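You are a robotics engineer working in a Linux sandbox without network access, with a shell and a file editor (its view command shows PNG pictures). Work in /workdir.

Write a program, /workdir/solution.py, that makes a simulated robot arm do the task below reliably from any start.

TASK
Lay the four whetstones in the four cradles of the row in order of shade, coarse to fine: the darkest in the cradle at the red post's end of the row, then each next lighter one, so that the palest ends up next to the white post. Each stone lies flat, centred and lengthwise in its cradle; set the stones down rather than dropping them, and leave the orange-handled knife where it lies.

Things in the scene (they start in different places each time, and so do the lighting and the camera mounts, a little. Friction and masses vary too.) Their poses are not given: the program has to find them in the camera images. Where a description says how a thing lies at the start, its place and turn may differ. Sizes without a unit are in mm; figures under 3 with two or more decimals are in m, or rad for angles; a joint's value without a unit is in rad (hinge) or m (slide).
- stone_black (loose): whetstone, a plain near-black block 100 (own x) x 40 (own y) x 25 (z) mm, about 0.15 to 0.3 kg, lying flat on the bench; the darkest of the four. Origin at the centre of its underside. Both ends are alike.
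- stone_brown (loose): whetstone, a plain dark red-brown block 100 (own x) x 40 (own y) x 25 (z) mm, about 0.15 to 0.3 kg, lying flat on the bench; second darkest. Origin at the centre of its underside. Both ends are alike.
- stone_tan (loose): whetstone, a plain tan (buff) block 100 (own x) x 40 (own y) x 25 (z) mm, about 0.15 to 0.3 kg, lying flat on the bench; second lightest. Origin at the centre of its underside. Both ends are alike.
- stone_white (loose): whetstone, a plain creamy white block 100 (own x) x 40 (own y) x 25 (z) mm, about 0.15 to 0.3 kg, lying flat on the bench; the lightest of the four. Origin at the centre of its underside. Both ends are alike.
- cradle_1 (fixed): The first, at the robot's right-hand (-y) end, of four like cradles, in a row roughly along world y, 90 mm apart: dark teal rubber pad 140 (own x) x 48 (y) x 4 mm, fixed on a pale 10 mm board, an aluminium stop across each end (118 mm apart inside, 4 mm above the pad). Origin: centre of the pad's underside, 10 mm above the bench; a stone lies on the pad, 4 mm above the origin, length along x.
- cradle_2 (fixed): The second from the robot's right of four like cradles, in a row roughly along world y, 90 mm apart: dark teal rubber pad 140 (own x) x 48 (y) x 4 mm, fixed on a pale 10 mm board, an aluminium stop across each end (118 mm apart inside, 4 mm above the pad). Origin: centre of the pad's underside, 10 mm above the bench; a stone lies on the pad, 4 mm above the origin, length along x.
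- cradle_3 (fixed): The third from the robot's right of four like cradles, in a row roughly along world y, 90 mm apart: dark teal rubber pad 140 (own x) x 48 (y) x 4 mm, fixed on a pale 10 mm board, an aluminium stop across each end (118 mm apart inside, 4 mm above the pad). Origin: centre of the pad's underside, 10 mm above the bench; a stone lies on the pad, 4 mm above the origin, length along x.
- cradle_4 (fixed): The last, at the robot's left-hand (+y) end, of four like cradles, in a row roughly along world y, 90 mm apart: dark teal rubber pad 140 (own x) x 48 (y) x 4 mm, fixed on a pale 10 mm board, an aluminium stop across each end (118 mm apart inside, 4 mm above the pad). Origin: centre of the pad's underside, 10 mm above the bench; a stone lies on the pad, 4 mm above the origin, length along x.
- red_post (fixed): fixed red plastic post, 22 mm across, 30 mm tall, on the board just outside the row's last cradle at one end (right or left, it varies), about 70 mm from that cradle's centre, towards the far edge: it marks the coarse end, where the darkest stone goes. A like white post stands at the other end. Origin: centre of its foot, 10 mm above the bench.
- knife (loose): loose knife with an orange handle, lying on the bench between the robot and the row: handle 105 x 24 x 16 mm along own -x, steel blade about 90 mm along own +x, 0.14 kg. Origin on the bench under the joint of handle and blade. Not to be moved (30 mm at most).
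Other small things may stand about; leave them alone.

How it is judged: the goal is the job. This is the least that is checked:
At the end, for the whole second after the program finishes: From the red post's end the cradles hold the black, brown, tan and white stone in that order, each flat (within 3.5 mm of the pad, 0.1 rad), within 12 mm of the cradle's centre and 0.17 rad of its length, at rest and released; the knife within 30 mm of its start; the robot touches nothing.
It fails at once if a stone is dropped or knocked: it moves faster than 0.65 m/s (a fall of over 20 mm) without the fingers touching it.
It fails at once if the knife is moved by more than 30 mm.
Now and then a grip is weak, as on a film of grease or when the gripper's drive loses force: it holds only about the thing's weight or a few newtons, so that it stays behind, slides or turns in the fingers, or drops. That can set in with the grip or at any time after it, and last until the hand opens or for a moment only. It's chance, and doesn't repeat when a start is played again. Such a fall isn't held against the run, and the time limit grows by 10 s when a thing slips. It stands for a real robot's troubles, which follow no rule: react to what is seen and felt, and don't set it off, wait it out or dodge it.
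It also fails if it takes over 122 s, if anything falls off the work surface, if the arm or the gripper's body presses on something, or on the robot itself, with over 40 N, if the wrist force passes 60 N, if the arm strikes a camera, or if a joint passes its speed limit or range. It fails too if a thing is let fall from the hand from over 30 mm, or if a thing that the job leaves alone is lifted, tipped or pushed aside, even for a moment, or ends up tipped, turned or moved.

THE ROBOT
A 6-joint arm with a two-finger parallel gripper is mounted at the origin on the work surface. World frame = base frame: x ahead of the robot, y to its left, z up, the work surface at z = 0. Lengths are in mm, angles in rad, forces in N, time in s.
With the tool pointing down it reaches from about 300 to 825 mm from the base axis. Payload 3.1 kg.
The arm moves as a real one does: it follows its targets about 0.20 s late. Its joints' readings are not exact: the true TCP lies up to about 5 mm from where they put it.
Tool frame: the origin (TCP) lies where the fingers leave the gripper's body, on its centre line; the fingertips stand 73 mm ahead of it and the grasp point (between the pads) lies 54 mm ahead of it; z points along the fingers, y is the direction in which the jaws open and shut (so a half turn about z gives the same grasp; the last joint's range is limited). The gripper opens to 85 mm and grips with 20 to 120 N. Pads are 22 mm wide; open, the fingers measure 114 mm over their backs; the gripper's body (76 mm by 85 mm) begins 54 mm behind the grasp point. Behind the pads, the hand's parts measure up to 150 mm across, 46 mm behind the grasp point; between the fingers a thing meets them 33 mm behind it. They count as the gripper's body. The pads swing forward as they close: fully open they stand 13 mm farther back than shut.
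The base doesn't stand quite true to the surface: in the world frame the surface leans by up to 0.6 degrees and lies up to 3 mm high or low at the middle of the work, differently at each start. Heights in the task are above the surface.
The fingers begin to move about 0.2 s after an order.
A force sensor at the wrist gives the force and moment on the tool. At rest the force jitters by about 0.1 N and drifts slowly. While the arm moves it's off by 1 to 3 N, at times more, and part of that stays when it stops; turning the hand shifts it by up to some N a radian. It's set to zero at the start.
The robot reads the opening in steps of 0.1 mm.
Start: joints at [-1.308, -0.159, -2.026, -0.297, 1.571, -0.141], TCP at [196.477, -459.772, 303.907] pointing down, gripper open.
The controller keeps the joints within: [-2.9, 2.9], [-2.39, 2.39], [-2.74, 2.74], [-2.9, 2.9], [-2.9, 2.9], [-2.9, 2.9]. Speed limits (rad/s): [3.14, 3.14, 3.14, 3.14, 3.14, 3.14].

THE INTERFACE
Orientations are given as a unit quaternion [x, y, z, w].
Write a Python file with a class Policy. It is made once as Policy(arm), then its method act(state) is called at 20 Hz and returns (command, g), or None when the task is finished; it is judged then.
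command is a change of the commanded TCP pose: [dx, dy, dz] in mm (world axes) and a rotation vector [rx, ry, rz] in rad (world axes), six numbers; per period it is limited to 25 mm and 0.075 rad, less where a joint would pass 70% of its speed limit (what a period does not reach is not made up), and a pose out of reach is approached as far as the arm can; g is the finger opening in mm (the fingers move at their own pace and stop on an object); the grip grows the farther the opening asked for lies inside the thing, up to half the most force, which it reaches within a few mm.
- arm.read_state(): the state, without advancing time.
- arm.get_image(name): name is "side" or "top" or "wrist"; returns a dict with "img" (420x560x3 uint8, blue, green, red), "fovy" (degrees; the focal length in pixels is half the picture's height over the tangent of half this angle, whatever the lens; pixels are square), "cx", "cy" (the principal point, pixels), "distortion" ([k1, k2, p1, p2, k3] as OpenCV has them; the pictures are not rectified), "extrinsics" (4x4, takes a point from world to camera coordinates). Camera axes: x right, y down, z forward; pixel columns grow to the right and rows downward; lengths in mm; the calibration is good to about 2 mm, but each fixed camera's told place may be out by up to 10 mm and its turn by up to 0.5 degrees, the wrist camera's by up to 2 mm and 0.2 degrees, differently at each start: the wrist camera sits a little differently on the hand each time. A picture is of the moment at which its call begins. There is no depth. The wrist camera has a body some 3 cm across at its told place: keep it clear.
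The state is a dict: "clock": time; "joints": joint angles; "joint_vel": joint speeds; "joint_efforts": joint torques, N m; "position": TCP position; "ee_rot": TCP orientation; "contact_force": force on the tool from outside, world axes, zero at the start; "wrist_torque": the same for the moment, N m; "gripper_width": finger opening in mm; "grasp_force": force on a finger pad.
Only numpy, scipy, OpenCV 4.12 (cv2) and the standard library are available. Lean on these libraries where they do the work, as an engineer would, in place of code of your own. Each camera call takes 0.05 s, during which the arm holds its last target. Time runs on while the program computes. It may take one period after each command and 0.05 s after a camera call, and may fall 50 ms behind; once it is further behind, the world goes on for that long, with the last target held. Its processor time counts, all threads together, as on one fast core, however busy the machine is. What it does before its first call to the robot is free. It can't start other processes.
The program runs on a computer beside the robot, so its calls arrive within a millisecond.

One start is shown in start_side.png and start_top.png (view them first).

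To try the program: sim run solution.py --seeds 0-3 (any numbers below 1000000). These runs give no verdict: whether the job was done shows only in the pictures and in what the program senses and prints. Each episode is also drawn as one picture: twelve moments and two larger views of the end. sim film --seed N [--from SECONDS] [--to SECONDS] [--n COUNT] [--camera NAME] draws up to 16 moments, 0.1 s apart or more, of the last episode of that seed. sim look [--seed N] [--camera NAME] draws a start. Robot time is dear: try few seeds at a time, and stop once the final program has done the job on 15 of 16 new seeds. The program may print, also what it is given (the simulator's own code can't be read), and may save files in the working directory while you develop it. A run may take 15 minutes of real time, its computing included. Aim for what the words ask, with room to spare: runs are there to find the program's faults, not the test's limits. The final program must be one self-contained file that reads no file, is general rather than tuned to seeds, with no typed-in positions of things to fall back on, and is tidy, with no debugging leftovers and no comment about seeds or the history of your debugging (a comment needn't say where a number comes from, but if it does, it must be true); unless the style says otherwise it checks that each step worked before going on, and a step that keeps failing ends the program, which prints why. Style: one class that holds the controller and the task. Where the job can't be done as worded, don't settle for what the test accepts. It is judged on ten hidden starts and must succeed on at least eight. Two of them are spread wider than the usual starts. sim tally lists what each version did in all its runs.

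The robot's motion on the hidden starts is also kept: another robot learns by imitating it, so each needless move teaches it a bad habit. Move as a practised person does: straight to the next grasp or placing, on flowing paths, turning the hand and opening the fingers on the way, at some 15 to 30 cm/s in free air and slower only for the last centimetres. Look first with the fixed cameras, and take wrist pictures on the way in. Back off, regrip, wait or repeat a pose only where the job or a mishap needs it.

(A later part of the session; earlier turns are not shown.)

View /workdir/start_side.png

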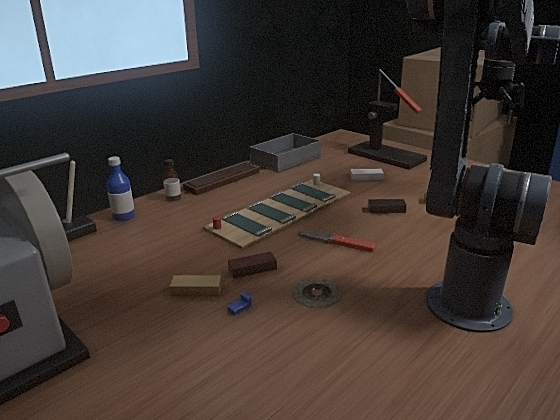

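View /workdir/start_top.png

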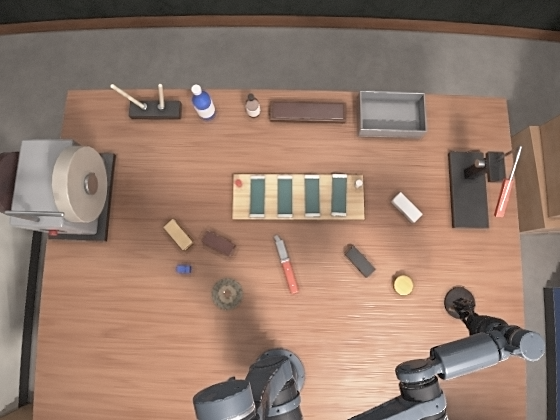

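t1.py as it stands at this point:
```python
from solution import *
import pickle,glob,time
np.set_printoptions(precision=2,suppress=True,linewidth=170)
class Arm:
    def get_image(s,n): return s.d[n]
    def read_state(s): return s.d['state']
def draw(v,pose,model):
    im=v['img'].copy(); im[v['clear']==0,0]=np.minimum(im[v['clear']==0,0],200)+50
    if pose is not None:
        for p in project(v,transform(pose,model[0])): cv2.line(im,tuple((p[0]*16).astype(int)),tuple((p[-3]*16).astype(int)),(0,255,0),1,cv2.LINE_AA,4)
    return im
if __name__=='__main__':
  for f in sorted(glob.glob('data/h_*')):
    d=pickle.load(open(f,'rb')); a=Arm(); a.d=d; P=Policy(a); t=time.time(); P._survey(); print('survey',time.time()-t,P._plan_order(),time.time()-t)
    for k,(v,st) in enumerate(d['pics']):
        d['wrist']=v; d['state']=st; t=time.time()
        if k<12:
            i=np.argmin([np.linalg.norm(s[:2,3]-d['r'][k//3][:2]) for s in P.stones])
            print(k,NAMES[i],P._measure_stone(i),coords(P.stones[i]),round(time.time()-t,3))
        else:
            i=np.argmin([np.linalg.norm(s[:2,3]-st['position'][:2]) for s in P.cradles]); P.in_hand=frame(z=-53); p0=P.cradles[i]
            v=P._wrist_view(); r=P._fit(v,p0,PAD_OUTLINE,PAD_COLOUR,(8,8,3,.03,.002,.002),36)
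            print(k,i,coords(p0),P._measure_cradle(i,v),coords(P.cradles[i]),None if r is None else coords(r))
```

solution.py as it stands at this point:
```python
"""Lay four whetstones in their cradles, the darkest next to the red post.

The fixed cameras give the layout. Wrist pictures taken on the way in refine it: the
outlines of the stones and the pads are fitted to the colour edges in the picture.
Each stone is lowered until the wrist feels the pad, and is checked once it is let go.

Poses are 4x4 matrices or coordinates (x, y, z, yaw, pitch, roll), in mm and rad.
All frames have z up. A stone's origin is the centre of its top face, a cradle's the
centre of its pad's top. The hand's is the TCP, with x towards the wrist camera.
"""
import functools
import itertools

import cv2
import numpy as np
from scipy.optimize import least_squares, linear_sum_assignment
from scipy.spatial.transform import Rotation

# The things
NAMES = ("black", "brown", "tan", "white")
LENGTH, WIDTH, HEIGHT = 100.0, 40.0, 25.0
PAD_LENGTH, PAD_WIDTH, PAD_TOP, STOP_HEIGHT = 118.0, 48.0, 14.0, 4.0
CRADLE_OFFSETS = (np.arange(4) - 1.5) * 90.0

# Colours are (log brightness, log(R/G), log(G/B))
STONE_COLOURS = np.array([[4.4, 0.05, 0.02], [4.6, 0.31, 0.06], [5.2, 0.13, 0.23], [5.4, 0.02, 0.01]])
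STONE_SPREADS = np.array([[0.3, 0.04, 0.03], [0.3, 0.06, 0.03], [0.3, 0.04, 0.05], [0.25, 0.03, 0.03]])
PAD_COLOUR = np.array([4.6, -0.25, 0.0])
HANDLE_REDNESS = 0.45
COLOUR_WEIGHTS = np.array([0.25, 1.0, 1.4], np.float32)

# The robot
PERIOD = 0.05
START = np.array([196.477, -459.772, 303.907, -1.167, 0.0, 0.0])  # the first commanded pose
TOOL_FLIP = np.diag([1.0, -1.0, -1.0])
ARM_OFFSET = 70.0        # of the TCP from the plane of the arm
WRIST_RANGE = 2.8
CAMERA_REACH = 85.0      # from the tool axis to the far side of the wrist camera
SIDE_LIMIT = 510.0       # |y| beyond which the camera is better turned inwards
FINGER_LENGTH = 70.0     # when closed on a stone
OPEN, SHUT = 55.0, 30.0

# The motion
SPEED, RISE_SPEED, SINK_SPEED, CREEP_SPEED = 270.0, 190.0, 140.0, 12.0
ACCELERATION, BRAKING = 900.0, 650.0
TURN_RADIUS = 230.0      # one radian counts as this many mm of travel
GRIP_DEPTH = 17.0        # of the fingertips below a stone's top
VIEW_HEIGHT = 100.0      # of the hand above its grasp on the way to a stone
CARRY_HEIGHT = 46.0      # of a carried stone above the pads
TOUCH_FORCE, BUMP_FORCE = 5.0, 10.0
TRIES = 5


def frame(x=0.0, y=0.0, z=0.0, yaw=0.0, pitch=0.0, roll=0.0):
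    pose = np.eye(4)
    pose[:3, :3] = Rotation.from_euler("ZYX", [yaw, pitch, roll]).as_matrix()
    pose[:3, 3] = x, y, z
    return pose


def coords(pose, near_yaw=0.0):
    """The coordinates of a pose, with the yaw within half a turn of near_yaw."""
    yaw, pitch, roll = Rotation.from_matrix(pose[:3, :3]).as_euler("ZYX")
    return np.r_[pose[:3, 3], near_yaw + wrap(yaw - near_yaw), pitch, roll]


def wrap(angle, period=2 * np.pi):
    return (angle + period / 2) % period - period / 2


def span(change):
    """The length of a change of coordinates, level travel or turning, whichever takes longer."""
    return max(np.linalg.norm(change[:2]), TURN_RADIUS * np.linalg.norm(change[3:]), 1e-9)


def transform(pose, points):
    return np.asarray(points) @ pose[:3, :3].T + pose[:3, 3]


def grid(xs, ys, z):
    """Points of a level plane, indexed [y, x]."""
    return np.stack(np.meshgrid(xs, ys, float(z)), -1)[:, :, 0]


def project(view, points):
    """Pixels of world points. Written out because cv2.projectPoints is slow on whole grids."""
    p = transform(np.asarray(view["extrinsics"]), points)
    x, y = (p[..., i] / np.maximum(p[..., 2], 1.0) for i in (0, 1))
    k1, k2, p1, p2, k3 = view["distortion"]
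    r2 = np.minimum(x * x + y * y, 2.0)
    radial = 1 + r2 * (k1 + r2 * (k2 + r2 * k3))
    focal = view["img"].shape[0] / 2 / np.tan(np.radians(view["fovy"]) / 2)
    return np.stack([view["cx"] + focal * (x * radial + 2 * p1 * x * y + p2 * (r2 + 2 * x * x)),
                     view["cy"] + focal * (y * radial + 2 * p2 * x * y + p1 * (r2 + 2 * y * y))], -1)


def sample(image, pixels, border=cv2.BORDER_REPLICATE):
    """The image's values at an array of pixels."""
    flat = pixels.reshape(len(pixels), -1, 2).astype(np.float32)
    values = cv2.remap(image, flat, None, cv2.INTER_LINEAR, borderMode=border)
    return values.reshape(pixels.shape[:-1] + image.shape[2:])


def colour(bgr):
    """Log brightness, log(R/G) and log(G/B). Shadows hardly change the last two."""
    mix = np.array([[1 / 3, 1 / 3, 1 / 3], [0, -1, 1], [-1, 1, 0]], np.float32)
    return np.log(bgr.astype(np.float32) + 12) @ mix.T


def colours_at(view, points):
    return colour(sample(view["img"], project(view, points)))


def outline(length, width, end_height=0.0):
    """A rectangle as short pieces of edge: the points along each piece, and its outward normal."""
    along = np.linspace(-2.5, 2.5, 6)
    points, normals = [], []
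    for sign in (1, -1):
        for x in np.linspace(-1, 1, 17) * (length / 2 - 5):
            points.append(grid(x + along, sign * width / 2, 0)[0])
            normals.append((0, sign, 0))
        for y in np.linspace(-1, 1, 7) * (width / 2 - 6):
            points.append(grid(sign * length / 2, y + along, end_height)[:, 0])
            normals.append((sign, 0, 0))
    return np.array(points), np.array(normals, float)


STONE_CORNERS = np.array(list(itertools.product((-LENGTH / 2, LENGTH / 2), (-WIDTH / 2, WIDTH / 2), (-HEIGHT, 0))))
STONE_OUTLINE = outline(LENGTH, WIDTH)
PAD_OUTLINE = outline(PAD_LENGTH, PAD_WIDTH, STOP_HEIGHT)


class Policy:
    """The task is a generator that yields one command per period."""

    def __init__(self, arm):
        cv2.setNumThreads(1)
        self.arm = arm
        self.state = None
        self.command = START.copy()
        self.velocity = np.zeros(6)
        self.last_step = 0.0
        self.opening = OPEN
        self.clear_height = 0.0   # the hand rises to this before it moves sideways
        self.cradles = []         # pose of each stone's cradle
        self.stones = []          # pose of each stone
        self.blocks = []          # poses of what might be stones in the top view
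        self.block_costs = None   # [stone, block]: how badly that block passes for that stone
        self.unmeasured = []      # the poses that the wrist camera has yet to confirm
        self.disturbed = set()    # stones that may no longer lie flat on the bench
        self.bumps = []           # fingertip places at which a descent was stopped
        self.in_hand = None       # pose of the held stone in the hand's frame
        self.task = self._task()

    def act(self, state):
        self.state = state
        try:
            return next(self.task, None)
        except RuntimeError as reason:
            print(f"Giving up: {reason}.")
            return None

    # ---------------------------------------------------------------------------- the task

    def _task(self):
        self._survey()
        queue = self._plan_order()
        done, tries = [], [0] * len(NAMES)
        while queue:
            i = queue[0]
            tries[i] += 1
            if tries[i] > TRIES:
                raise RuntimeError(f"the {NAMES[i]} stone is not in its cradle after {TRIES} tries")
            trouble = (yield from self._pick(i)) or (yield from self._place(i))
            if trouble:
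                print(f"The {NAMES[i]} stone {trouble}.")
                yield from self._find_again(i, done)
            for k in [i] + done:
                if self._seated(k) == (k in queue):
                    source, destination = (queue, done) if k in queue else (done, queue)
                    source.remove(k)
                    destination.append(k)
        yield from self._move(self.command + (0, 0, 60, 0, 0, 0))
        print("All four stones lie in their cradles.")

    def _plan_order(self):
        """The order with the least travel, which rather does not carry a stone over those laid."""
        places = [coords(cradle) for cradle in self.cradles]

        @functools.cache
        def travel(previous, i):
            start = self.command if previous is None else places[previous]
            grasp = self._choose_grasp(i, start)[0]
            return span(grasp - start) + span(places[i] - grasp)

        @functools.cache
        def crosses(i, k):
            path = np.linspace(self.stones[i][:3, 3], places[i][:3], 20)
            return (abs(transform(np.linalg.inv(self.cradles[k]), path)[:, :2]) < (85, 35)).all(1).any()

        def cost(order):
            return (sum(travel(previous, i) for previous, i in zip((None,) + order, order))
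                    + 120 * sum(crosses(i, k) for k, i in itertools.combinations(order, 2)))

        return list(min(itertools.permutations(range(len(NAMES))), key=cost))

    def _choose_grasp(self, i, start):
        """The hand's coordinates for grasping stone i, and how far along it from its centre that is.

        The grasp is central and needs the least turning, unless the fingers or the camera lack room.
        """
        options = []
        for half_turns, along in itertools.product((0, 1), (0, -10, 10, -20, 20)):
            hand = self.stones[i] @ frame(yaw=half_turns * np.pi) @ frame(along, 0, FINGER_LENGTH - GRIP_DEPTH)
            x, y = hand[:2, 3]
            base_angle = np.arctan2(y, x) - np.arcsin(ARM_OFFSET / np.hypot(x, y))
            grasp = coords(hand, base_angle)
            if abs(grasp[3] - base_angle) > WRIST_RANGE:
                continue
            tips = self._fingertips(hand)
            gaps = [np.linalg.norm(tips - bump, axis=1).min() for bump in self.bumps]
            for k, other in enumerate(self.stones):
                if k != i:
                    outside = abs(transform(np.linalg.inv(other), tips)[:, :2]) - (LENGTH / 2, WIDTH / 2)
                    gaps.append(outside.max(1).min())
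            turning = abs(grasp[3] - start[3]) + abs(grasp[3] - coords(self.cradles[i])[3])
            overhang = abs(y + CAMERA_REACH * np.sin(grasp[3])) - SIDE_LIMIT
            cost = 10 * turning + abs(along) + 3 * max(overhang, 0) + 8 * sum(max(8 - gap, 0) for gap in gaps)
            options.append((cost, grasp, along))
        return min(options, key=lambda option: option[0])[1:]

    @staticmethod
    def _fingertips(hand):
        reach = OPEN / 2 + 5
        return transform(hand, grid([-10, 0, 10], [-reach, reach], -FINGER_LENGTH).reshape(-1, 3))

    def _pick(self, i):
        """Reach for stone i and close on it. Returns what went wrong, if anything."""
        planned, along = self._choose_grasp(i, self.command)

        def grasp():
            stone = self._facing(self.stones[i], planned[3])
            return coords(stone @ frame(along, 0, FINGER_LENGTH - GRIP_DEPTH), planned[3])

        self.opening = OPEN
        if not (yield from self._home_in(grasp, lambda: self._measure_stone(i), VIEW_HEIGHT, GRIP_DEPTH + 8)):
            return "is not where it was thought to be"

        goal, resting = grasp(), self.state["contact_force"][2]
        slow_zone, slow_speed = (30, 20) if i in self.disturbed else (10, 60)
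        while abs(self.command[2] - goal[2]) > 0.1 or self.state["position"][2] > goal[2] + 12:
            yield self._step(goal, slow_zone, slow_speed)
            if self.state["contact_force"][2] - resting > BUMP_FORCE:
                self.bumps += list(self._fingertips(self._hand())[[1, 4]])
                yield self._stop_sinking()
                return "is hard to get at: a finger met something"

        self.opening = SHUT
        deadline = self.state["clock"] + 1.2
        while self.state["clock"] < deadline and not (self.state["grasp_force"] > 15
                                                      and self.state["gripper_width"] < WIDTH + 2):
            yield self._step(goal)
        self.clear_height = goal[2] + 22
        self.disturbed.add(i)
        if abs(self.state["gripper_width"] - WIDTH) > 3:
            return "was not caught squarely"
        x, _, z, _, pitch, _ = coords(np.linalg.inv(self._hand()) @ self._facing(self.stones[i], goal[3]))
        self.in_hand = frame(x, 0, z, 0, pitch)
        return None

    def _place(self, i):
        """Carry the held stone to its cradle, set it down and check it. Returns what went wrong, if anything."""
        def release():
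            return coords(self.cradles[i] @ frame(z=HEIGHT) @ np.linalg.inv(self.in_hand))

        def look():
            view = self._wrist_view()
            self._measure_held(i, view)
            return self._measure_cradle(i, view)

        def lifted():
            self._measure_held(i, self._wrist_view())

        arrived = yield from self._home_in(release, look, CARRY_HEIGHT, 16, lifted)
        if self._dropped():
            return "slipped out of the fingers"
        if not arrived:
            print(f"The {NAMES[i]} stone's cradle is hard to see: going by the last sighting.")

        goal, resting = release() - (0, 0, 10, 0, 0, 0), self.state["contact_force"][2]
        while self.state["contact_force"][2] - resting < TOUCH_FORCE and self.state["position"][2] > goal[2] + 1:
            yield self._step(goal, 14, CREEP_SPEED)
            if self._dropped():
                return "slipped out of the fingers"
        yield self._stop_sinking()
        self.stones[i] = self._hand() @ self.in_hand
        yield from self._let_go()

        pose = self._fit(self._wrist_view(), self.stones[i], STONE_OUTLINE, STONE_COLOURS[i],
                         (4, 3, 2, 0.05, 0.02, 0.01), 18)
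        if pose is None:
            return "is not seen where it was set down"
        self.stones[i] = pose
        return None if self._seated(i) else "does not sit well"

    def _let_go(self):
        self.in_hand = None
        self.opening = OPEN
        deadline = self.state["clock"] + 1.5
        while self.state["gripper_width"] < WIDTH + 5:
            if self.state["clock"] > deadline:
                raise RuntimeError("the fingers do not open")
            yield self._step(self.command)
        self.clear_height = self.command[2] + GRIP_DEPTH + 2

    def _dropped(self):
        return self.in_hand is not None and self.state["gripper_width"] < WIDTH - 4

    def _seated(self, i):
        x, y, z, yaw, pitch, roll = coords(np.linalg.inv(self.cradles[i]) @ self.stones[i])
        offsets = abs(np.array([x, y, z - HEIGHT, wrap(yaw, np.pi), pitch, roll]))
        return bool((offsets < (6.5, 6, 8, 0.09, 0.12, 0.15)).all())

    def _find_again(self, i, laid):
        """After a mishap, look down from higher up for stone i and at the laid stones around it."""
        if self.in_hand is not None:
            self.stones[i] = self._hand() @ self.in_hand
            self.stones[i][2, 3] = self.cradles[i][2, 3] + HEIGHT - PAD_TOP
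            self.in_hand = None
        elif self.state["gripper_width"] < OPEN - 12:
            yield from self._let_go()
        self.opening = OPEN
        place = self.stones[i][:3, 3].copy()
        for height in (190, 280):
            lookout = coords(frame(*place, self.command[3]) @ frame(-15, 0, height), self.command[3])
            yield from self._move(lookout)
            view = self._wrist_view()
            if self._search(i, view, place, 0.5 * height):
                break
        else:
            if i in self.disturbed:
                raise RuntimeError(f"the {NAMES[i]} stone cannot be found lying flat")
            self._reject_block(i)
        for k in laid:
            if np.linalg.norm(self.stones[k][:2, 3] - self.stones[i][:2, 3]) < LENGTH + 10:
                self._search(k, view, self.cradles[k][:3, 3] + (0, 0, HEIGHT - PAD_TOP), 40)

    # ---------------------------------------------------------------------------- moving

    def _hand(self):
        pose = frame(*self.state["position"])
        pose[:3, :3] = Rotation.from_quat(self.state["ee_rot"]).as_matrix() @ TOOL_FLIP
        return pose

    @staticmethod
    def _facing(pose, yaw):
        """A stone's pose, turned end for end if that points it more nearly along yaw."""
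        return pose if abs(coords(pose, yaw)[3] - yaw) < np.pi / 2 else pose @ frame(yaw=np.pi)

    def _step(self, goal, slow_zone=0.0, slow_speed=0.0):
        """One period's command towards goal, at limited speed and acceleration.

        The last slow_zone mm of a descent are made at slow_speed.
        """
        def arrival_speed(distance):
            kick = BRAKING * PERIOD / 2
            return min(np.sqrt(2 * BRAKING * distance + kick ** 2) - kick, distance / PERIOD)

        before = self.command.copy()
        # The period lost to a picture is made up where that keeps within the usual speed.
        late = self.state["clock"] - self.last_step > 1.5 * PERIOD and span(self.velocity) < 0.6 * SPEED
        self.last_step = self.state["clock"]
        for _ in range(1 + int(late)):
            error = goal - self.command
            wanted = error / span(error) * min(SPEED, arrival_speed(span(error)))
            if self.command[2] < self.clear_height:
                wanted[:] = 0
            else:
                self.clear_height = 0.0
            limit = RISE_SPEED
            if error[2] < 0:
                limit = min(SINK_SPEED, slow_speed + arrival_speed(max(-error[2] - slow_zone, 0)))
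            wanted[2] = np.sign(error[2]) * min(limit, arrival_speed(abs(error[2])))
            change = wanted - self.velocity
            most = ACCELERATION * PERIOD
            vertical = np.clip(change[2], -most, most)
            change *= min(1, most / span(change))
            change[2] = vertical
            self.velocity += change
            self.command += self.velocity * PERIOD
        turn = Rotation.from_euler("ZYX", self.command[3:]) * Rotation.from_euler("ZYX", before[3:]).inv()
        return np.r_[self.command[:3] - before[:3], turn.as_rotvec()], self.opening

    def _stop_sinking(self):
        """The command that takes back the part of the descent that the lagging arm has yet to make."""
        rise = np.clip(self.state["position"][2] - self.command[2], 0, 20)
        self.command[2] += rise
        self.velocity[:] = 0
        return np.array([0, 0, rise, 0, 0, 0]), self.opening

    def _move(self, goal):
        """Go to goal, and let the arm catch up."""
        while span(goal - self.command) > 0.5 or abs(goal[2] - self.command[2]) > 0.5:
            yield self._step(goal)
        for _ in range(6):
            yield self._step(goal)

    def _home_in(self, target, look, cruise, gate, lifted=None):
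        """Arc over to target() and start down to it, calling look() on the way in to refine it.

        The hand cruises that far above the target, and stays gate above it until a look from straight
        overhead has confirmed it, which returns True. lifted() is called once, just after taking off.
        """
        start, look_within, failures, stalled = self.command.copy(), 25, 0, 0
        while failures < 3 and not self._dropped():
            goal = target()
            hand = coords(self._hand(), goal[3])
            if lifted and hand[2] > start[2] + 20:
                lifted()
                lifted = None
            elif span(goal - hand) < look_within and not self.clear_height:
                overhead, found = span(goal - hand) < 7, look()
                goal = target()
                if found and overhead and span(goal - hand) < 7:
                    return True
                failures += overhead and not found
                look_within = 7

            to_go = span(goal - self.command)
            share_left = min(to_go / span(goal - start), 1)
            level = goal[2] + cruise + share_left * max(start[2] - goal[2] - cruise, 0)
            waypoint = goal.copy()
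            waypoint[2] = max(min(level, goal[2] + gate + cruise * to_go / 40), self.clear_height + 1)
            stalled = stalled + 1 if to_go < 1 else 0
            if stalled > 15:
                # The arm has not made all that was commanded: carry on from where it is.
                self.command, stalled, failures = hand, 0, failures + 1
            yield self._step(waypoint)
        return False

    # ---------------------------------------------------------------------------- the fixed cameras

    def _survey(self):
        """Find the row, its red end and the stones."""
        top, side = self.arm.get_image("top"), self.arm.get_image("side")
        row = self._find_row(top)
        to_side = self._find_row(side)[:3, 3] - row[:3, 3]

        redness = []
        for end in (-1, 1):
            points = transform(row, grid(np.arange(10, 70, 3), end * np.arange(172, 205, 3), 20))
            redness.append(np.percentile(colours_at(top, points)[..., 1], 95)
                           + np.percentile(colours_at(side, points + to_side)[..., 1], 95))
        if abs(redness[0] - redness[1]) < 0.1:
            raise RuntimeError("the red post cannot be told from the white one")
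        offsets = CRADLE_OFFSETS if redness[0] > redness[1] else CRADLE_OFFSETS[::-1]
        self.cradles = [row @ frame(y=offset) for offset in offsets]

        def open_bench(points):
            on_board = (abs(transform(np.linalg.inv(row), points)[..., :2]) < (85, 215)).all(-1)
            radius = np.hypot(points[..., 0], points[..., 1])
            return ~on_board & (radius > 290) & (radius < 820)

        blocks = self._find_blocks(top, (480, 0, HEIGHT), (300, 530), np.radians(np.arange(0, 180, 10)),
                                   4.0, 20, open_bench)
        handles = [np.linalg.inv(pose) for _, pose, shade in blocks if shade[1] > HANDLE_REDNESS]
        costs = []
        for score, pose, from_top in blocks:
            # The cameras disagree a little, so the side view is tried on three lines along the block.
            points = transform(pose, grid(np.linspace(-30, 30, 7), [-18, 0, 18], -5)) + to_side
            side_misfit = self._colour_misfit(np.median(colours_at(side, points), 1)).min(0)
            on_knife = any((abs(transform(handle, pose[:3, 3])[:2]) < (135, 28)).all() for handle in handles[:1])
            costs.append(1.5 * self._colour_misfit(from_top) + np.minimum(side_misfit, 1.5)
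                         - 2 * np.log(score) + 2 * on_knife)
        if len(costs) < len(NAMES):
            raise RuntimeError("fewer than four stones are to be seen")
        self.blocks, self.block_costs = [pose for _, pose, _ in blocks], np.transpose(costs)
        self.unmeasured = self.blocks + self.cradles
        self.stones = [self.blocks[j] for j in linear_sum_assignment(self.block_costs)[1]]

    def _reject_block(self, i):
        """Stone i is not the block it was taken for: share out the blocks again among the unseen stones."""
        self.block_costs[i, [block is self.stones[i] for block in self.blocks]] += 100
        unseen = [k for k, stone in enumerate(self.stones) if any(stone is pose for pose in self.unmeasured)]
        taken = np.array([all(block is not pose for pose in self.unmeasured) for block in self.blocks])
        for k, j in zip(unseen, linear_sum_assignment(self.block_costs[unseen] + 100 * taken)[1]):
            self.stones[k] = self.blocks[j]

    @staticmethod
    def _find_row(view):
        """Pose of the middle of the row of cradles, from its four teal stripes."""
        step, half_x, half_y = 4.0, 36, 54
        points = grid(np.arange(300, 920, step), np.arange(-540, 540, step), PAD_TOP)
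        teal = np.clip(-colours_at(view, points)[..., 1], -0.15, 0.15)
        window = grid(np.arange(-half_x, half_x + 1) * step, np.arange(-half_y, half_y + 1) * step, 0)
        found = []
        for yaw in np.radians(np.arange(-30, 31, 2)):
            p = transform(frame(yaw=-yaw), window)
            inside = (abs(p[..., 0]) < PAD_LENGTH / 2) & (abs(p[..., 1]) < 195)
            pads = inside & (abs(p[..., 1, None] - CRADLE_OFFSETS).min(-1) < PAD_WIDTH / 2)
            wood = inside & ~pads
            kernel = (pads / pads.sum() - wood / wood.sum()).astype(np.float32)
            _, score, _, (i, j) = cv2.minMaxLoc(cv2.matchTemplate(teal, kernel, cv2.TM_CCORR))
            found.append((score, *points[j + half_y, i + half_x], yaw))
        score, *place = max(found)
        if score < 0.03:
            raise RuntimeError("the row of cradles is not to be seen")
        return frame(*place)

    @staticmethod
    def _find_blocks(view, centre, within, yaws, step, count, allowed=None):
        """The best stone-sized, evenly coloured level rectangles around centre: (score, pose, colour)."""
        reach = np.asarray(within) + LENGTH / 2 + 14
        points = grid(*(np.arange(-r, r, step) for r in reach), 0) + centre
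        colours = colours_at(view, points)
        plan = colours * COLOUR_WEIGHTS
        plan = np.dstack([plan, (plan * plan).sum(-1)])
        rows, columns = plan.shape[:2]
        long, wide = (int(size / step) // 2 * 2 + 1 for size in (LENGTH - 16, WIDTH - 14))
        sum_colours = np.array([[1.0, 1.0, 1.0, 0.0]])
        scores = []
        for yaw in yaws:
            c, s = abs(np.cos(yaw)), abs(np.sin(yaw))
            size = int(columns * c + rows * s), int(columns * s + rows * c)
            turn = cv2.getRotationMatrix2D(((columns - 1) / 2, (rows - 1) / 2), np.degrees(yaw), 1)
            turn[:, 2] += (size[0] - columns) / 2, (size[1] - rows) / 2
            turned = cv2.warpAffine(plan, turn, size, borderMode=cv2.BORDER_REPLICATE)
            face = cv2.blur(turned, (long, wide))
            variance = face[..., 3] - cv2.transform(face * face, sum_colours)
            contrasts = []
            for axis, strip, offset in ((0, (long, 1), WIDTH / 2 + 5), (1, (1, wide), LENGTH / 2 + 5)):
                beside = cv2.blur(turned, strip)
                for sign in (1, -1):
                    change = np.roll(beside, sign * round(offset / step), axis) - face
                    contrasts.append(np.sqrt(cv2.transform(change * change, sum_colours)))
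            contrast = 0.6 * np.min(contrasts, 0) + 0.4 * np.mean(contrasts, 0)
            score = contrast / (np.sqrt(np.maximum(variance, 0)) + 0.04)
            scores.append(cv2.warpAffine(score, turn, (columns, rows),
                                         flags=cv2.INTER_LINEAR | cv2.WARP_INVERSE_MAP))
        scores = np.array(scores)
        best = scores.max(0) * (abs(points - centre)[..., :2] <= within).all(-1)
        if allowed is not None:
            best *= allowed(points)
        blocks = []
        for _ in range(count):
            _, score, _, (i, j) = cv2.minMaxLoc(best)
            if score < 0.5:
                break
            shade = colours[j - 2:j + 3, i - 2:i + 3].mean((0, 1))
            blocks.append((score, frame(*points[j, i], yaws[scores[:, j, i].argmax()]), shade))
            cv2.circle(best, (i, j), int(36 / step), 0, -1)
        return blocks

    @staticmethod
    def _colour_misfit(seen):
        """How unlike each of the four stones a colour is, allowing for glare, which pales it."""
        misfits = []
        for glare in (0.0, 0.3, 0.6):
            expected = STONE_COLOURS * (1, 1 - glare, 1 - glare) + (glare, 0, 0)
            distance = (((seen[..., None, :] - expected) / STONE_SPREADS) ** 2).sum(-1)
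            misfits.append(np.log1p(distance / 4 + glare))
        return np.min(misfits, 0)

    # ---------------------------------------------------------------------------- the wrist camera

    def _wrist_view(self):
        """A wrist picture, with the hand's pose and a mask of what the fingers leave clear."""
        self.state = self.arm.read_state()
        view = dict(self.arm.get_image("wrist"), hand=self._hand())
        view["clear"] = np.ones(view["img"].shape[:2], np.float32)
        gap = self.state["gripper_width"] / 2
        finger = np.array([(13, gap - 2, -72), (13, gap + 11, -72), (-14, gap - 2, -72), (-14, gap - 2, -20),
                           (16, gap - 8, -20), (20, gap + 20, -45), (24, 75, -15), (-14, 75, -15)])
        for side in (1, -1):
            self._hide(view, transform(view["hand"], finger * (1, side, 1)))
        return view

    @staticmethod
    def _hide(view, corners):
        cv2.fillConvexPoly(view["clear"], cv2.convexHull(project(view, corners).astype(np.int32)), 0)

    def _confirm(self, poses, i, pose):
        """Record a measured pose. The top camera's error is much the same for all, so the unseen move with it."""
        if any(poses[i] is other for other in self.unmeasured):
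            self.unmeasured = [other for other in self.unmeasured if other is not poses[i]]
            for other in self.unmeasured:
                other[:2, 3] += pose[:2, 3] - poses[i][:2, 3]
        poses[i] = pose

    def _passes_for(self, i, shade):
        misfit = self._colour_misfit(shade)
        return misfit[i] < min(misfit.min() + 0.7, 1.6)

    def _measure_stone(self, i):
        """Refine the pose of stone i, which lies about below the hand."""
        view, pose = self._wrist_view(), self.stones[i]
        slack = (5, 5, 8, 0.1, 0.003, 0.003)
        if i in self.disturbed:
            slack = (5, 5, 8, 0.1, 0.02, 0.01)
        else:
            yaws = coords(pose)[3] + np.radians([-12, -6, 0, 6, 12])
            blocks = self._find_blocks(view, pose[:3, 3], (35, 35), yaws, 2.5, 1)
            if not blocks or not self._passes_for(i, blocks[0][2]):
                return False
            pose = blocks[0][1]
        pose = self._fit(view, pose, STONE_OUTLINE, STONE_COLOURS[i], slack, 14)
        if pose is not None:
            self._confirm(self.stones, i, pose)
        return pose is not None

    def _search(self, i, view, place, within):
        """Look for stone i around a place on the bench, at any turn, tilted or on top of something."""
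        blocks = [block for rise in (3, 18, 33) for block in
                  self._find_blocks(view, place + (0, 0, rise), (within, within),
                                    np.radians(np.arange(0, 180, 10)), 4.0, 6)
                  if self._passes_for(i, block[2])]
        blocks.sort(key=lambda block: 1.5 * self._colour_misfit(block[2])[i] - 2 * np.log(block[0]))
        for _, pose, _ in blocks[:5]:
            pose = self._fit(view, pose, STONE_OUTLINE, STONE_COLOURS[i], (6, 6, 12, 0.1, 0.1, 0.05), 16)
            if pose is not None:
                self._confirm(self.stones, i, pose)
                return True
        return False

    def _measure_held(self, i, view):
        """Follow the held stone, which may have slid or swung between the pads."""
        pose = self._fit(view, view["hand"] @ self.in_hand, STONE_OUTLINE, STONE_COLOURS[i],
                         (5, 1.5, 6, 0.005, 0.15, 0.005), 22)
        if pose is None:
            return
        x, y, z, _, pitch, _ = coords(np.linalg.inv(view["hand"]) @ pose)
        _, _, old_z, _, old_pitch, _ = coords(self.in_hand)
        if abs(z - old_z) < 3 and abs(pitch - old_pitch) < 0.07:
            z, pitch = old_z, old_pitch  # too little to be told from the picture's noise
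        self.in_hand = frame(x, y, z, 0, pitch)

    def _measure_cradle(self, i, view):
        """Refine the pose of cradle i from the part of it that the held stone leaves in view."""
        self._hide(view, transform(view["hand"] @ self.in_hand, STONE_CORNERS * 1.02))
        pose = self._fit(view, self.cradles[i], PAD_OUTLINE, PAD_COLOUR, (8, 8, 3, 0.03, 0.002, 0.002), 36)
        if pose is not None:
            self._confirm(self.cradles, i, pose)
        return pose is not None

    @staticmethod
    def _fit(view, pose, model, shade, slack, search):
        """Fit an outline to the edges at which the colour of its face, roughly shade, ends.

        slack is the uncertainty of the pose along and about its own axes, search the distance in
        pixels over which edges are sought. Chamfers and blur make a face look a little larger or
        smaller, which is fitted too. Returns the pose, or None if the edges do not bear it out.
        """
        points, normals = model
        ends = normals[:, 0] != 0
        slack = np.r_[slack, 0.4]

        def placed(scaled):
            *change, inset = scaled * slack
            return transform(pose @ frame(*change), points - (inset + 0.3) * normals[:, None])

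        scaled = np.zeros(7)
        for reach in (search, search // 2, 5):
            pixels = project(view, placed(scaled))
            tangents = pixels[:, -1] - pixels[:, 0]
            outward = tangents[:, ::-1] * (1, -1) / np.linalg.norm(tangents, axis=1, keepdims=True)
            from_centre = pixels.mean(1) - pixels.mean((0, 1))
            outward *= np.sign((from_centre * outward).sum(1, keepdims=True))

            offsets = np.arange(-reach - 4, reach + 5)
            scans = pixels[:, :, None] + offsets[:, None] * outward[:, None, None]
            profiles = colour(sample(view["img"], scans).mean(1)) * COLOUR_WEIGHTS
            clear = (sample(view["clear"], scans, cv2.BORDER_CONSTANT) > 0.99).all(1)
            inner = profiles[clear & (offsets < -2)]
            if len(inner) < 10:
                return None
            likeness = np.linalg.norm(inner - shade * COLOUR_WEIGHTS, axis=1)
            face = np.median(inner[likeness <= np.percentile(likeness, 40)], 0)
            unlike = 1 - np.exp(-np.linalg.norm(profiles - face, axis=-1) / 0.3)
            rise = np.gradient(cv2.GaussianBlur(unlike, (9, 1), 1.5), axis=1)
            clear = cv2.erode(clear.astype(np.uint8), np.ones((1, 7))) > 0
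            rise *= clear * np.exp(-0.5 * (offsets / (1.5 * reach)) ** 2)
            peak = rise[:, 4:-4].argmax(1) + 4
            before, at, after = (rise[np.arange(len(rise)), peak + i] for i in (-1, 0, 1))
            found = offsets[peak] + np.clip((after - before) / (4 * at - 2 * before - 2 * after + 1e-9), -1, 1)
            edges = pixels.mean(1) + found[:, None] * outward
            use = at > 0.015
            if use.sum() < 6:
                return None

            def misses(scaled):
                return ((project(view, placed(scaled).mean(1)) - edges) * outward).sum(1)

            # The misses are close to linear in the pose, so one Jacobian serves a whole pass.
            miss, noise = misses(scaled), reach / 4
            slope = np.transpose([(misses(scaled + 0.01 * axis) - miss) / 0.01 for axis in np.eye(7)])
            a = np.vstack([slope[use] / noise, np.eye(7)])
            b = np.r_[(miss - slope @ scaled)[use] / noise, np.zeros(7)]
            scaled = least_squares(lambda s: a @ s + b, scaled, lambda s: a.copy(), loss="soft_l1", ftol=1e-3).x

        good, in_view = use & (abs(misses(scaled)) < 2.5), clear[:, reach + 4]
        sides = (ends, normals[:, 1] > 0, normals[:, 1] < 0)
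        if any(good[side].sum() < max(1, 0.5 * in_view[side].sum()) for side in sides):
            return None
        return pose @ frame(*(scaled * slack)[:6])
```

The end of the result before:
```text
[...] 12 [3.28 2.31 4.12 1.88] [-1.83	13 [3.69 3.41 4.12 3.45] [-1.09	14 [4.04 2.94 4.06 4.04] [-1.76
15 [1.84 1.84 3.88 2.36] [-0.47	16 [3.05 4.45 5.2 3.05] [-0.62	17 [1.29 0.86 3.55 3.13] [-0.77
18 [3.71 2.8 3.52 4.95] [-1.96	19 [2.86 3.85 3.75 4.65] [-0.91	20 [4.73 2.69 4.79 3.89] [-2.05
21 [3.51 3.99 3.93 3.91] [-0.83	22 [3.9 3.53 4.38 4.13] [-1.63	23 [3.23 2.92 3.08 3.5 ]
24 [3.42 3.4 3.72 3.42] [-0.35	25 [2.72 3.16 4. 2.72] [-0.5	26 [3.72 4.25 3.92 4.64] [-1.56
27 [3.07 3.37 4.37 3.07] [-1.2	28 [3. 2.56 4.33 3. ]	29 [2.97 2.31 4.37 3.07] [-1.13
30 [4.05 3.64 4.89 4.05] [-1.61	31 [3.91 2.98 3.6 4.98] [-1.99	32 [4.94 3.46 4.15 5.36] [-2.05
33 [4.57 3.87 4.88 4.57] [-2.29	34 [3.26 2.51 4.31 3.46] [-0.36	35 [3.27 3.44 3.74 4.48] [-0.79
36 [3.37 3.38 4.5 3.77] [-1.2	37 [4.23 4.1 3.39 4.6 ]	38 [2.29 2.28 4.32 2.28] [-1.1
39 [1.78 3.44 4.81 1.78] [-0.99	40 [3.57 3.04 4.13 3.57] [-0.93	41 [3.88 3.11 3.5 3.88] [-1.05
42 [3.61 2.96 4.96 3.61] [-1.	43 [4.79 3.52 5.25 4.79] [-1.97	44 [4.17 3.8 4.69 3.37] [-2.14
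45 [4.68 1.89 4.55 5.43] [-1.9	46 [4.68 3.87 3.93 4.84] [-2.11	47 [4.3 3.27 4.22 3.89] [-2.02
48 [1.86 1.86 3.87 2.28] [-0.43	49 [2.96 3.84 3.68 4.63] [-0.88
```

```bash
cd /workdir; cat > t4.py <<'E'
from t1 import *
for f in sorted(glob.glob('data/h_*')):
    d=pickle.load(open(f,'rb')); a=Arm(); a.d=d; P=Policy(a); P._survey()
    for k in (2,5,8,11):
        d['wrist'],d['state']=d['pics'][k]; v=P._wrist_view()
        i=np.argmin([np.linalg.norm(s[:2,3]-d['r'][k//3][:2]) for s in P.stones]); P._measure_stone(i); r=P._facing(P.stones[i],coords(v['hand'])[3])
        print(NAMES[i],coords(r))
        t=np.arange(-3,5.1,.5)
        for nm,pts,ax in (('far',grid(50+t,np.arange(-12,12),0),0),('near',grid(-50-t,np.arange(-12,12),0),0),('left',grid(np.arange(-10,40),20+t,0),1),('right',grid(np.arange(-10,40),-20-t,0),1)):
            c=colour(sample(v['img'],project(v,transform(r,pts))).mean(ax))
            print('  ',nm.ljust(5),' '.join(f'{x:3.0f}' for x in 100*(c[:,0]-c[0,0])),'|',' '.join(f'{x:3.0f}' for x in 100*np.linalg.norm(((c-c[0])*COLOUR_WEIGHTS)[:,1:],axis=1)))
print('        ',' '.join(f'{x:3.0f}' for x in t*10))
E
python3 t4.py
```

```text
brown [ 551.46 -279.8    20.58    0.11   -0.      0.  ]
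   far     0 -18 -10   1  -4 -12 -12   9  12   9   7   5   3   3   5   7   9 |   0   6   7   6   8  10  12  10  11  13  13  14  15  16  16  15  15
   near    0  -0   0   1  -1  -5  -4  21  40  39  38  38  38  37  36  36  38 |   0   0   1   1   3   6  11  10  11  14  16  17  17  17  18  18  17
   left    0   0   2   1 -21 -32 -39 -47 -44 -43 -42 -41 -41 -39 -36 -35 -33 |   0   0   1   1   5   8  11  15  15  16  16  16  17  17  17  17  18
   right   0  -0   1   2  -3   0   6   9   9   9   9   9  10  10  11  11  12 |   0   0   1   2   6   9  11  14  15  16  16  16  16  16  16  15  16
black [ 378.88 -240.61   15.95    1.15    0.      0.  ]
   far     0   0   1   2  -1 -22 -23  -3  -3  -8 -17 -22 -15 -11  -9  -8  -7 |   0   0   0   1   3   9  15  17  20  22  24  27  26  26  27  28  28
   near    0  -0   0  -1  -7 -11  14  43  44  42  41  40  40  40  41  42  42 |   0   0   1   3   6  12  15  15  19  22  24  25  26  26  26  26  25
   left    0  -1  -1  -0 -10 -35 -11   1  -0   0   2   4   5   6   6   7   7 |   0   0   1   2   5  13  15  18  22  24  25  25  26  26  26  26  26
   right   0   0  -3   1  33  18  16  22  24  25  24  24  24  24  25  26  26 |   0   0   0   1   3   9  16  20  24  25  26  26  26  27  26  26  26
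tan [426.07  78.39  28.08  -0.31   0.     0.  ]
   far     0  -7  -5  -8 -12 -27 -33 -29 -30 -33 -34 -31 -30 -30 -30 -29 -29 |   0   1   4   6   6   6   8   9  10  10  10  10  10  10  10  10  10
   near    0   0   2  -0 -11 -24 -27 -23 -22 -23 -25 -25 -25 -24 -23 -22 -22 |   0   0   2   3   4   8   9  10  11  12  12  12  12  12  12  12  12
   left    0   1   1  -8 -31 -89 -84 -75 -74 -73 -73 -71 -70 -67 -66 -63 -61 |   0   1   2   3   3  18  12  10  10  10  11  11  11  11  11  12  12
   right   0   0   2   3 -12 -46 -43 -40 -39 -38 -38 -38 -36 -36 -36 -35 -35 |   0   0   1   3   4  12  11  12  12  12  12  12  12  12  12  12  12
white [483.08 383.77  22.99   0.36   0.     0.  ]
   far     0   0   1   2  -1 -12 -43 -57 -57 -67 -67 -63 -62 -62 -63 -64 -62 |   0   0   0   1   2   5  12  18  20  23  24  25  25  26  26  27  26
   near    0   0   1   2   3  -6 -42 -63 -55 -52 -52 -52 -52 -52 -52 -51 -51 |   0   0   0   1   3   6  14  24  26  27  28  29  29  29  29  29  29
   left    0  -0   1   1  -7 -22 -57 -94 -81 -80 -79 -80 -80 -81 -80 -80 -81 |   0   0   0   0   1   3   9  19  19  21  21  22  22  23  23  23  24
   right   0  -0  -0   2   7   0 -50 -63 -56 -54 -54 -54 -55 -53 -53 -53 -53 |   0   0   0   1   2   5  15  23  25  26  26  26  27  26  27  27  27
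white [ 438.35 -405.65   18.76   -0.57   -0.      0.  ]
   far     0   0   1   2  -1 -10 -36 -44 -44 -48 -56 -56 -49 -49 -51 -52 -54 |   0   0   0   1   3   6  11  15  17  18  22  25  26  29  30  31  31
   near    0   0   1   3   2 -10 -41 -54 -48 -47 -46 -47 -47 -46 -46 -46 -46 |   0   0   1   2   4   9  19  30  33  36  37  38  38  38  38  38  38
   left    0   0   1   0  -8 -15 -57 -90 -77 -75 -74 -73 -73 -73 -72 -72 -71 |   0   0   0   1   2   4  11  20  20  21  21  21  21  22  22  22  23
   right   0   0   0   2   4  -3 -44 -63 -53 -51 -51 -51 -51 -51 -50 -50 -49 |   0   0   0   1   3   7  17  29  31  32  33  33  33  33  33  33  33
tan [ 406.12 -116.37   20.6    -0.14    0.      0.  ]
   far     0   0   1   2  -2 -15 -39 -42 -41 -44 -49 -60 -49 -31 -30 -31 -31 |   0   0   0   1   1   5  12  13  11  12  12  15  12  10  10  10  10
   near    0   1   1   3   4  -8 -35 -49 -43 -38 -33 -30 -30 -29 -29 -28 -28 |   0   1   1   3   5   5   9  15  14  14  13  13  13  13  13  13  13
   left    0   1   3   1  -9 -18 -45 -61 -53 -51 -52 -51 -51 -51 -50 -50 -49 |   0   1   2   2   2   3   7  11   9   9   9   9   9  10  10  10  10
   right   0  -0  -0   1   7   7 -24 -41 -35 -33 -33 -33 -33 -33 -32 -32 -31 |   0   0   0   1   3   5   7  13  12  12  12  13  13  12  13  12  12
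black [414.39  69.94  22.96   1.39   0.    -0.  ]
   far     0   0   4   2 -17 -42 -29  -9 -12 -16 -22 -34 -17  -4  -7  -9 -12 |   0   0   0   1   5  13  17  18  22  24  26  31  28  27  30  31  32
   near    0  -3 -21 -33  -5  -5  -6  -7  -7  -8  -8  -8  -7  -6  -6  -6  -6 |   0   2   6  11  12  15  17  18  18  18  18  19  18  18  18  18  19
   left    0   0   2  -5 -43 -28  20  26  24  24  25  24  24  24  24  23  23 |   0   0   1   3  13  19  17  20  23  24  24  25  25  26  26  27  27
   right   0   2   4 -11 -52  -1  21  19  18  17  18  18  19  20  20  20  21 |   0   0   2   6  19  20  22  27  29  30  30  29  29  29  29  29  29
brown [451.2  343.33  20.74   0.72   0.     0.  ]
   far     0   0   1   2   3  -1 -19 -30 -11  -9 -11 -14 -20 -32 -14  -1  -4 |   0   0   0   1   1   2   7  13  11  12  13  13  14  18  16  16  17
   near    0  -0  -1  -2  -8  -2  23  38  39  36  35  35  34  34  35  36  36 |   0   0   1   2   6   9  11  13  15  17  18  19  19  19  19  19  19
   left    0  -0   0   1  -0 -13 -16 -13 -16 -13 -12 -12 -10 -10  -8  -6  -5 |   0   0   1   1   2   4   7  10  13  15  16  16  16  17  16  16  16
   right   0  -1  -0   1   8  -1  21  27  25  24  24  23  23  23  24  25  25 |   0   0   0   1   3   7  10  13  16  18  19  19  19  19  19  18  19
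         -30 -25 -20 -15 -10  -5   0   5  10  15  20  25  30  35  40  45  50
```

```bash
cd /workdir; python3 - <<'E'
s=open('solution.py').read()
def rep(a,b):
    global s
    assert s.count(a)==1,a
    s=s.replace(a,b)
rep('''def outline(length, width, end_height=0.0):
    """A rectangle as short pieces of edge: the points along each piece, and its outward normal."""''','''def outline(length, width, thickness, end_height=0.0):
    """A slab's top as short pieces of edge: the points along each, its outward normal, and the thickness."""''')
rep("np.array(normals, float)\n","np.array(normals, float), thickness\n")
rep("outline(LENGTH, WIDTH)","outline(LENGTH, WIDTH, HEIGHT)")
rep("outline(PAD_LENGTH, PAD_WIDTH, STOP_HEIGHT)","outline(PAD_LENGTH, PAD_WIDTH, PAD_THICKNESS, STOP_HEIGHT)")
rep("PAD_LENGTH, PAD_WIDTH, PAD_TOP, STOP_HEIGHT = 118.0, 48.0, 14.0, 4.0","PAD_LENGTH, PAD_WIDTH, PAD_THICKNESS = 118.0, 48.0, 4.0  # the length between the stops\nPAD_TOP, STOP_HEIGHT = 14.0, 4.0")
rep('''Chamfers and blur make a face look a little larger or
        smaller, which is fitted too. Returns''','''Chamfers and blur shift each side a little in or out,
        which is fitted too. Returns''')
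rep('''        points, normals = model
        ends = normals[:, 0] != 0
        slack = np.r_[slack, 0.4]

        def placed(scaled):
            *change, inset = scaled * slack
            return transform(pose @ frame(*change), points - (inset + 0.3) * normals[:, None])

        scaled = np.zeros(7)
''','''        points, normals, thickness = model
        sides = np.array([normals[:, axis] == sign for axis in (0, 1) for sign in (1, -1)])

        def placed(scaled, depth=0.0):
            inset = 0.4 + 0.4 * scaled[6] + 0.4 * scaled[7:] @ sides
            return transform(pose @ frame(*scaled[:6] * slack), points - (inset[:, None] * normals + (0, 0, depth))[:, None])

        unknowns = np.eye(11)
        scaled = np.zeros(len(unknowns))
''')
rep('''            rise *= clear * np.exp(-0.5 * (offsets / (1.5 * reach)) ** 2)
''','''            rise *= clear
            # Where a side face shows, its lower edge follows the upper one at a known distance.
            flank = ((project(view, placed(scaled, thickness)) - pixels).mean(1) * outward).sum(1)
            lower = np.arange(len(offsets)) + np.maximum(flank, 0).round().astype(int)[:, None]
            rise += 0.7 * np.take_along_axis(rise, np.minimum(lower, len(offsets) - 1), 1)
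            rise *= clear * np.exp(-0.5 * (offsets / (1.5 * reach)) ** 2)
''')
rep("use = at > 0.015","use = at > 0.02")
rep("for axis in np.eye(7)]","for axis in unknowns]")
rep("np.vstack([slope[use] / noise, np.eye(7)])","np.vstack([slope[use] / noise, unknowns])")
rep("np.zeros(7)]","np.zeros(len(unknowns))]")
rep('''        sides = (ends, normals[:, 1] > 0, normals[:, 1] < 0)
        if any(good[side].sum() < max(1, 0.5 * in_view[side].sum()) for side in sides):
            return None
        return pose @ frame(*(scaled * slack)[:6])''','''        needed = (sides[0] | sides[1], sides[2], sides[3])
        if any(good[side].sum() < max(1, 0.5 * in_view[side].sum()) for side in needed):
            return None
        return pose @ frame(*scaled[:6] * slack)''')
rep('''        slack = (5, 5, 8, 0.1, 0.003, 0.003)
        if i in self.disturbed:
            slack = (5, 5, 8, 0.1, 0.02, 0.01)
        else:
''','''        slack = (8, 8, 4, 0.1, 0.003, 0.003)
        if i in self.disturbed:
            slack = (8, 8, 5, 0.1, 0.02, 0.01)
        else:
''')
rep("self._find_blocks(view, pose[:3, 3], (35, 35), yaws, 2.5, 1)","self._find_blocks(view, (*pose[:2, 3], self.bench + HEIGHT), (35, 35), yaws, 2.5, 1)")
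rep('''        self.cradles = []  ''','''        self.bench = 0.0          # height of the bench as the arm's readings have it
        self.cradles = []  ''')
rep('''        self.clear_height = goal[2] + 22
''','''        self.clear_height = goal[2] + 22
        if i not in self.disturbed:
            # The stone lay on the bench, which tells how high it must be to meet the pad.
            self.cradles[i][2, 3] = self.stones[i][2, 3] - HEIGHT + PAD_TOP
            self.bench += 0.5 * (self.stones[i][2, 3] - HEIGHT - self.bench)
''')
rep("(8, 8, 3, 0.03, 0.002, 0.002), 36","(8, 8, 1.5, 0.03, 0.002, 0.002), 36")
rep("release() - (0, 0, 10, 0, 0, 0)","release() - (0, 0, 12, 0, 0, 0)")
rep("self._step(goal, 14, CREEP_SPEED)","self._step(goal, 18, CREEP_SPEED)")
open('solution.py','w').write(s)
E
python3 t1.py
cat > tail.py <<'E'

import pickle as _pk, zlib as _z
_Base=Policy
class Policy(_Base):
    def __init__(s,arm):
        super().__init__(arm); s.L=dict(log=[],fits=[],ev=[]); np.set_printoptions(precision=2,suppress=True,linewidth=200)
        g=arm.get_image; s.L['fixed']={}
        class A:
            read_state=staticmethod(arm.read_state)
            @staticmethod
            def get_image(n):
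                v=g(n)
                if n!='wrist': s.L['fixed'][n]=v
                else: s.L.setdefault('wrist',[]).append((s.state['clock'],v))
                return v
        s.arm=A
    def _fit(s,view,pose,model,shade,slack,search):
        r=_Base._fit(view,pose,model,shade,slack,search)
        s.L['fits'].append(dict(t=s.state['clock'],view=dict(view,clear=view['clear'].astype(np.uint8)),pose=pose.copy(),pad=model is PAD_OUTLINE,shade=shade,slack=slack,search=search,r=None if r is None else r.copy()))
        if r is None: print(f"  t={s.state['clock']:.2f} fit failed pad={model is PAD_OUTLINE} slack={slack}")
        return r
    def _let_go(s):
        if s.in_hand is not None:
            i=s.cur; s.L['ev'].append(('touch',s.state['clock'])); s.note=f"inhand {coords(s.in_hand)[[0,1,2,4]]} touch dz {(s._hand()@s.in_hand)[2,3]-25-s.cradles[i][2,3]:.1f}"
        yield from super()._let_go()
    def _pick(s,i):
        s.cur=i; s.note=''; r=yield from super()._pick(i); s.L['ev'].append(('grip',s.state['clock'])); s.pk=coords(s.stones[i])[:4]; return r
    def _place(s,i):
        r=yield from super()._place(i)
        q=coords(np.linalg.inv(s.cradles[i])@s.stones[i]); q[3]=np.degrees(wrap(q[3],np.pi))
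        print(f"{s.state['clock']:.1f} {NAMES[i]} from {s.pk} {s.note} rel {q[:4]}"); return r
    def act(s,st):
        r=super().act(st); s.L['log'].append((st,s.command.copy(),s.opening))
        if r is None:
            s.L['fixed']['end']=s.arm.get_image.__call__('wrist')
            k=_z.crc32(np.asarray(s.L['fixed']['top']['extrinsics']).tobytes()); print('key',k); _pk.dump(s.L,open(f'data/r_{k}.pkl','wb'))
        return r
E
cat solution.py tail.py > dev.py; sim run dev.py --seeds 0
```

```text
survey 0.19658589363098145 [0, 3, 1, 2] 0.23098492622375488
0 brown True [ 551.99 -278.89   18.51    0.12   -0.      0.  ] 0.017
1 brown True [ 550.37 -280.04   19.54    0.11   -0.      0.  ] 0.014
2 brown True [ 549.98 -280.01   18.4     0.11   -0.      0.  ] 0.012
3 black True [ 376.44 -240.08   16.52    1.17    0.     -0.  ] 0.013
4 black True [ 378.69 -240.87   14.97    1.15   -0.     -0.  ] 0.013
5 black True [ 378.9  -240.57   16.15    1.15    0.      0.  ] 0.015
6 tan True [422.9   82.08  21.66   2.82   0.    -0.  ] 0.014
7 tan True [423.06  79.68  22.86   2.83   0.    -0.  ] 0.015
8 tan True [422.87  79.59  22.34   2.83   0.    -0.  ] 0.015
9 white True [482.92 386.6   23.16   0.36  -0.     0.  ] 0.014
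10 white True [482.78 383.76  23.4    0.36  -0.     0.  ] 0.014
11 white True [483.22 383.81  23.51   0.36  -0.     0.  ] 0.013
12 0 [605.71 146.29  14.    -0.14   0.     0.  ] True [613.84 139.8   13.39  -0.1    0.     0.  ] [613.69 139.58  11.82  -0.1    0.     0.  ]
13 0 [613.84 139.8   13.39  -0.1    0.     0.  ] True [612.51 141.02  13.22  -0.08   0.     0.  ] [612.61 141.71   9.58  -0.1   -0.     0.  ]
14 1 [601.31  50.67  14.    -0.14   0.     0.  ] True [603.31  53.27  13.36  -0.1    0.    -0.  ] [604.1   54.23  14.36  -0.1    0.    -0.  ]
15 2 [590.78 -35.85  14.    -0.14   0.     0.  ] True [589.39 -29.29  13.68  -0.12   0.     0.  ] [589.3  -29.92   7.76  -0.11  -0.     0.  ]
survey 0.1840837001800537 [3, 2, 0, 1] 0.211944580078125
0 white True [ 441.8  -405.09   22.27    2.58    0.     -0.  ] 0.013
1 white True [ 438.62 -405.8    19.86    2.57    0.     -0.  ] 0.012
2 white True [ 438.61 -405.75   19.65    2.57    0.     -0.  ] 0.013
3 tan True [ 406.85 -114.18   22.64    3.      0.     -0.  ] 0.012
4 tan True [ 406.39 -116.34   21.14    3.     -0.      0.  ] 0.012
5 tan True [ 406.33 -116.44   21.23    3.      0.     -0.  ] 0.012
6 black True [414.52  71.12  22.51   1.4    0.    -0.  ] 0.015
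7 black True [414.42  69.47  21.64   1.38   0.    -0.  ] 0.013
8 black True [414.28  69.59  22.19   1.39   0.    -0.  ] 0.011
9 brown True [452.52 347.11  22.78   0.72  -0.     0.  ] 0.013
10 brown True [451.53 343.54  21.22   0.72  -0.     0.  ] 0.012
11 brown True [451.51 343.57  21.69   0.72   0.     0.  ] 0.012
12 0 [626.63  63.37  14.    -0.1    0.     0.  ] True [633.76  57.02  13.39  -0.1    0.     0.  ] [633.58  57.01  13.74  -0.1    0.     0.  ]
13 0 [633.76  57.02  13.39  -0.1    0.     0.  ] False [633.76  57.02  13.39  -0.1    0.     0.  ] [632.6   58.82   9.16  -0.1   -0.     0.  ]
14 1 [624.36 -32.49  14.    -0.1    0.     0.  ] False [624.36 -32.49  14.    -0.1    0.     0.  ] [622.81 -32.03  14.42  -0.13   0.    -0.  ]
15 2 [ 614.95 -121.99   14.     -0.1     0.      0.  ] False [ 614.95 -121.99   14.     -0.1     0.      0.  ] [ 608.47 -114.96    8.39   -0.14   -0.      0.  ]
seed 0: ran (25.52 s, 0.22 s of it while the program computed)
  peaks (forces smoothed over 0.04 s; joint_speed as a share of its limit): {'wrist_N': 8.4, 'joint_speed': 0.3}
  printed:
    6.1 white from [ 481.47 -280.03   23.65    1.57] inhand [  1.64  -0.51 -55.13   0.  ] touch dz 0.8 rel [-0.17 -0.37 25.6  -0.01]
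      t=11.02 fit failed pad=False slack=(4, 3, 2, 0.05, 0.02, 0.01)
    11.0 brown from [ 582.47 -230.11   21.99    3.03] inhand [ -0.13  -0.84 -56.02  -0.1 ] touch dz 4.3 rel [ 1.33  1.11 29.31 -0.01]
    The brown stone is not seen where it was set down.
    17.7 black from [600.37 359.65  24.42   2.79] inhand [ -0.05  -0.68 -58.37  -0.06] touch dz -2.2 rel [ 2.68  0.46 22.45  0.21]
      t=21.92 fit failed pad=True slack=(8, 8, 1.5, 0.03, 0.002, 0.002)
      t=22.02 fit failed pad=True slack=(8, 8, 1.5, 0.03, 0.002, 0.002)
    23.4 tan from [416.35 203.67  26.06   0.63] inhand [  2.76  -0.88 -56.54  -0.09] touch dz -0.5 rel [ 1.99 -0.15 23.33  0.3 ]
    All four stones lie in their cradles.
    key 3205801417
seed 0 drawn, picture: /workdir/pics/film_5_0.png
1 run
```

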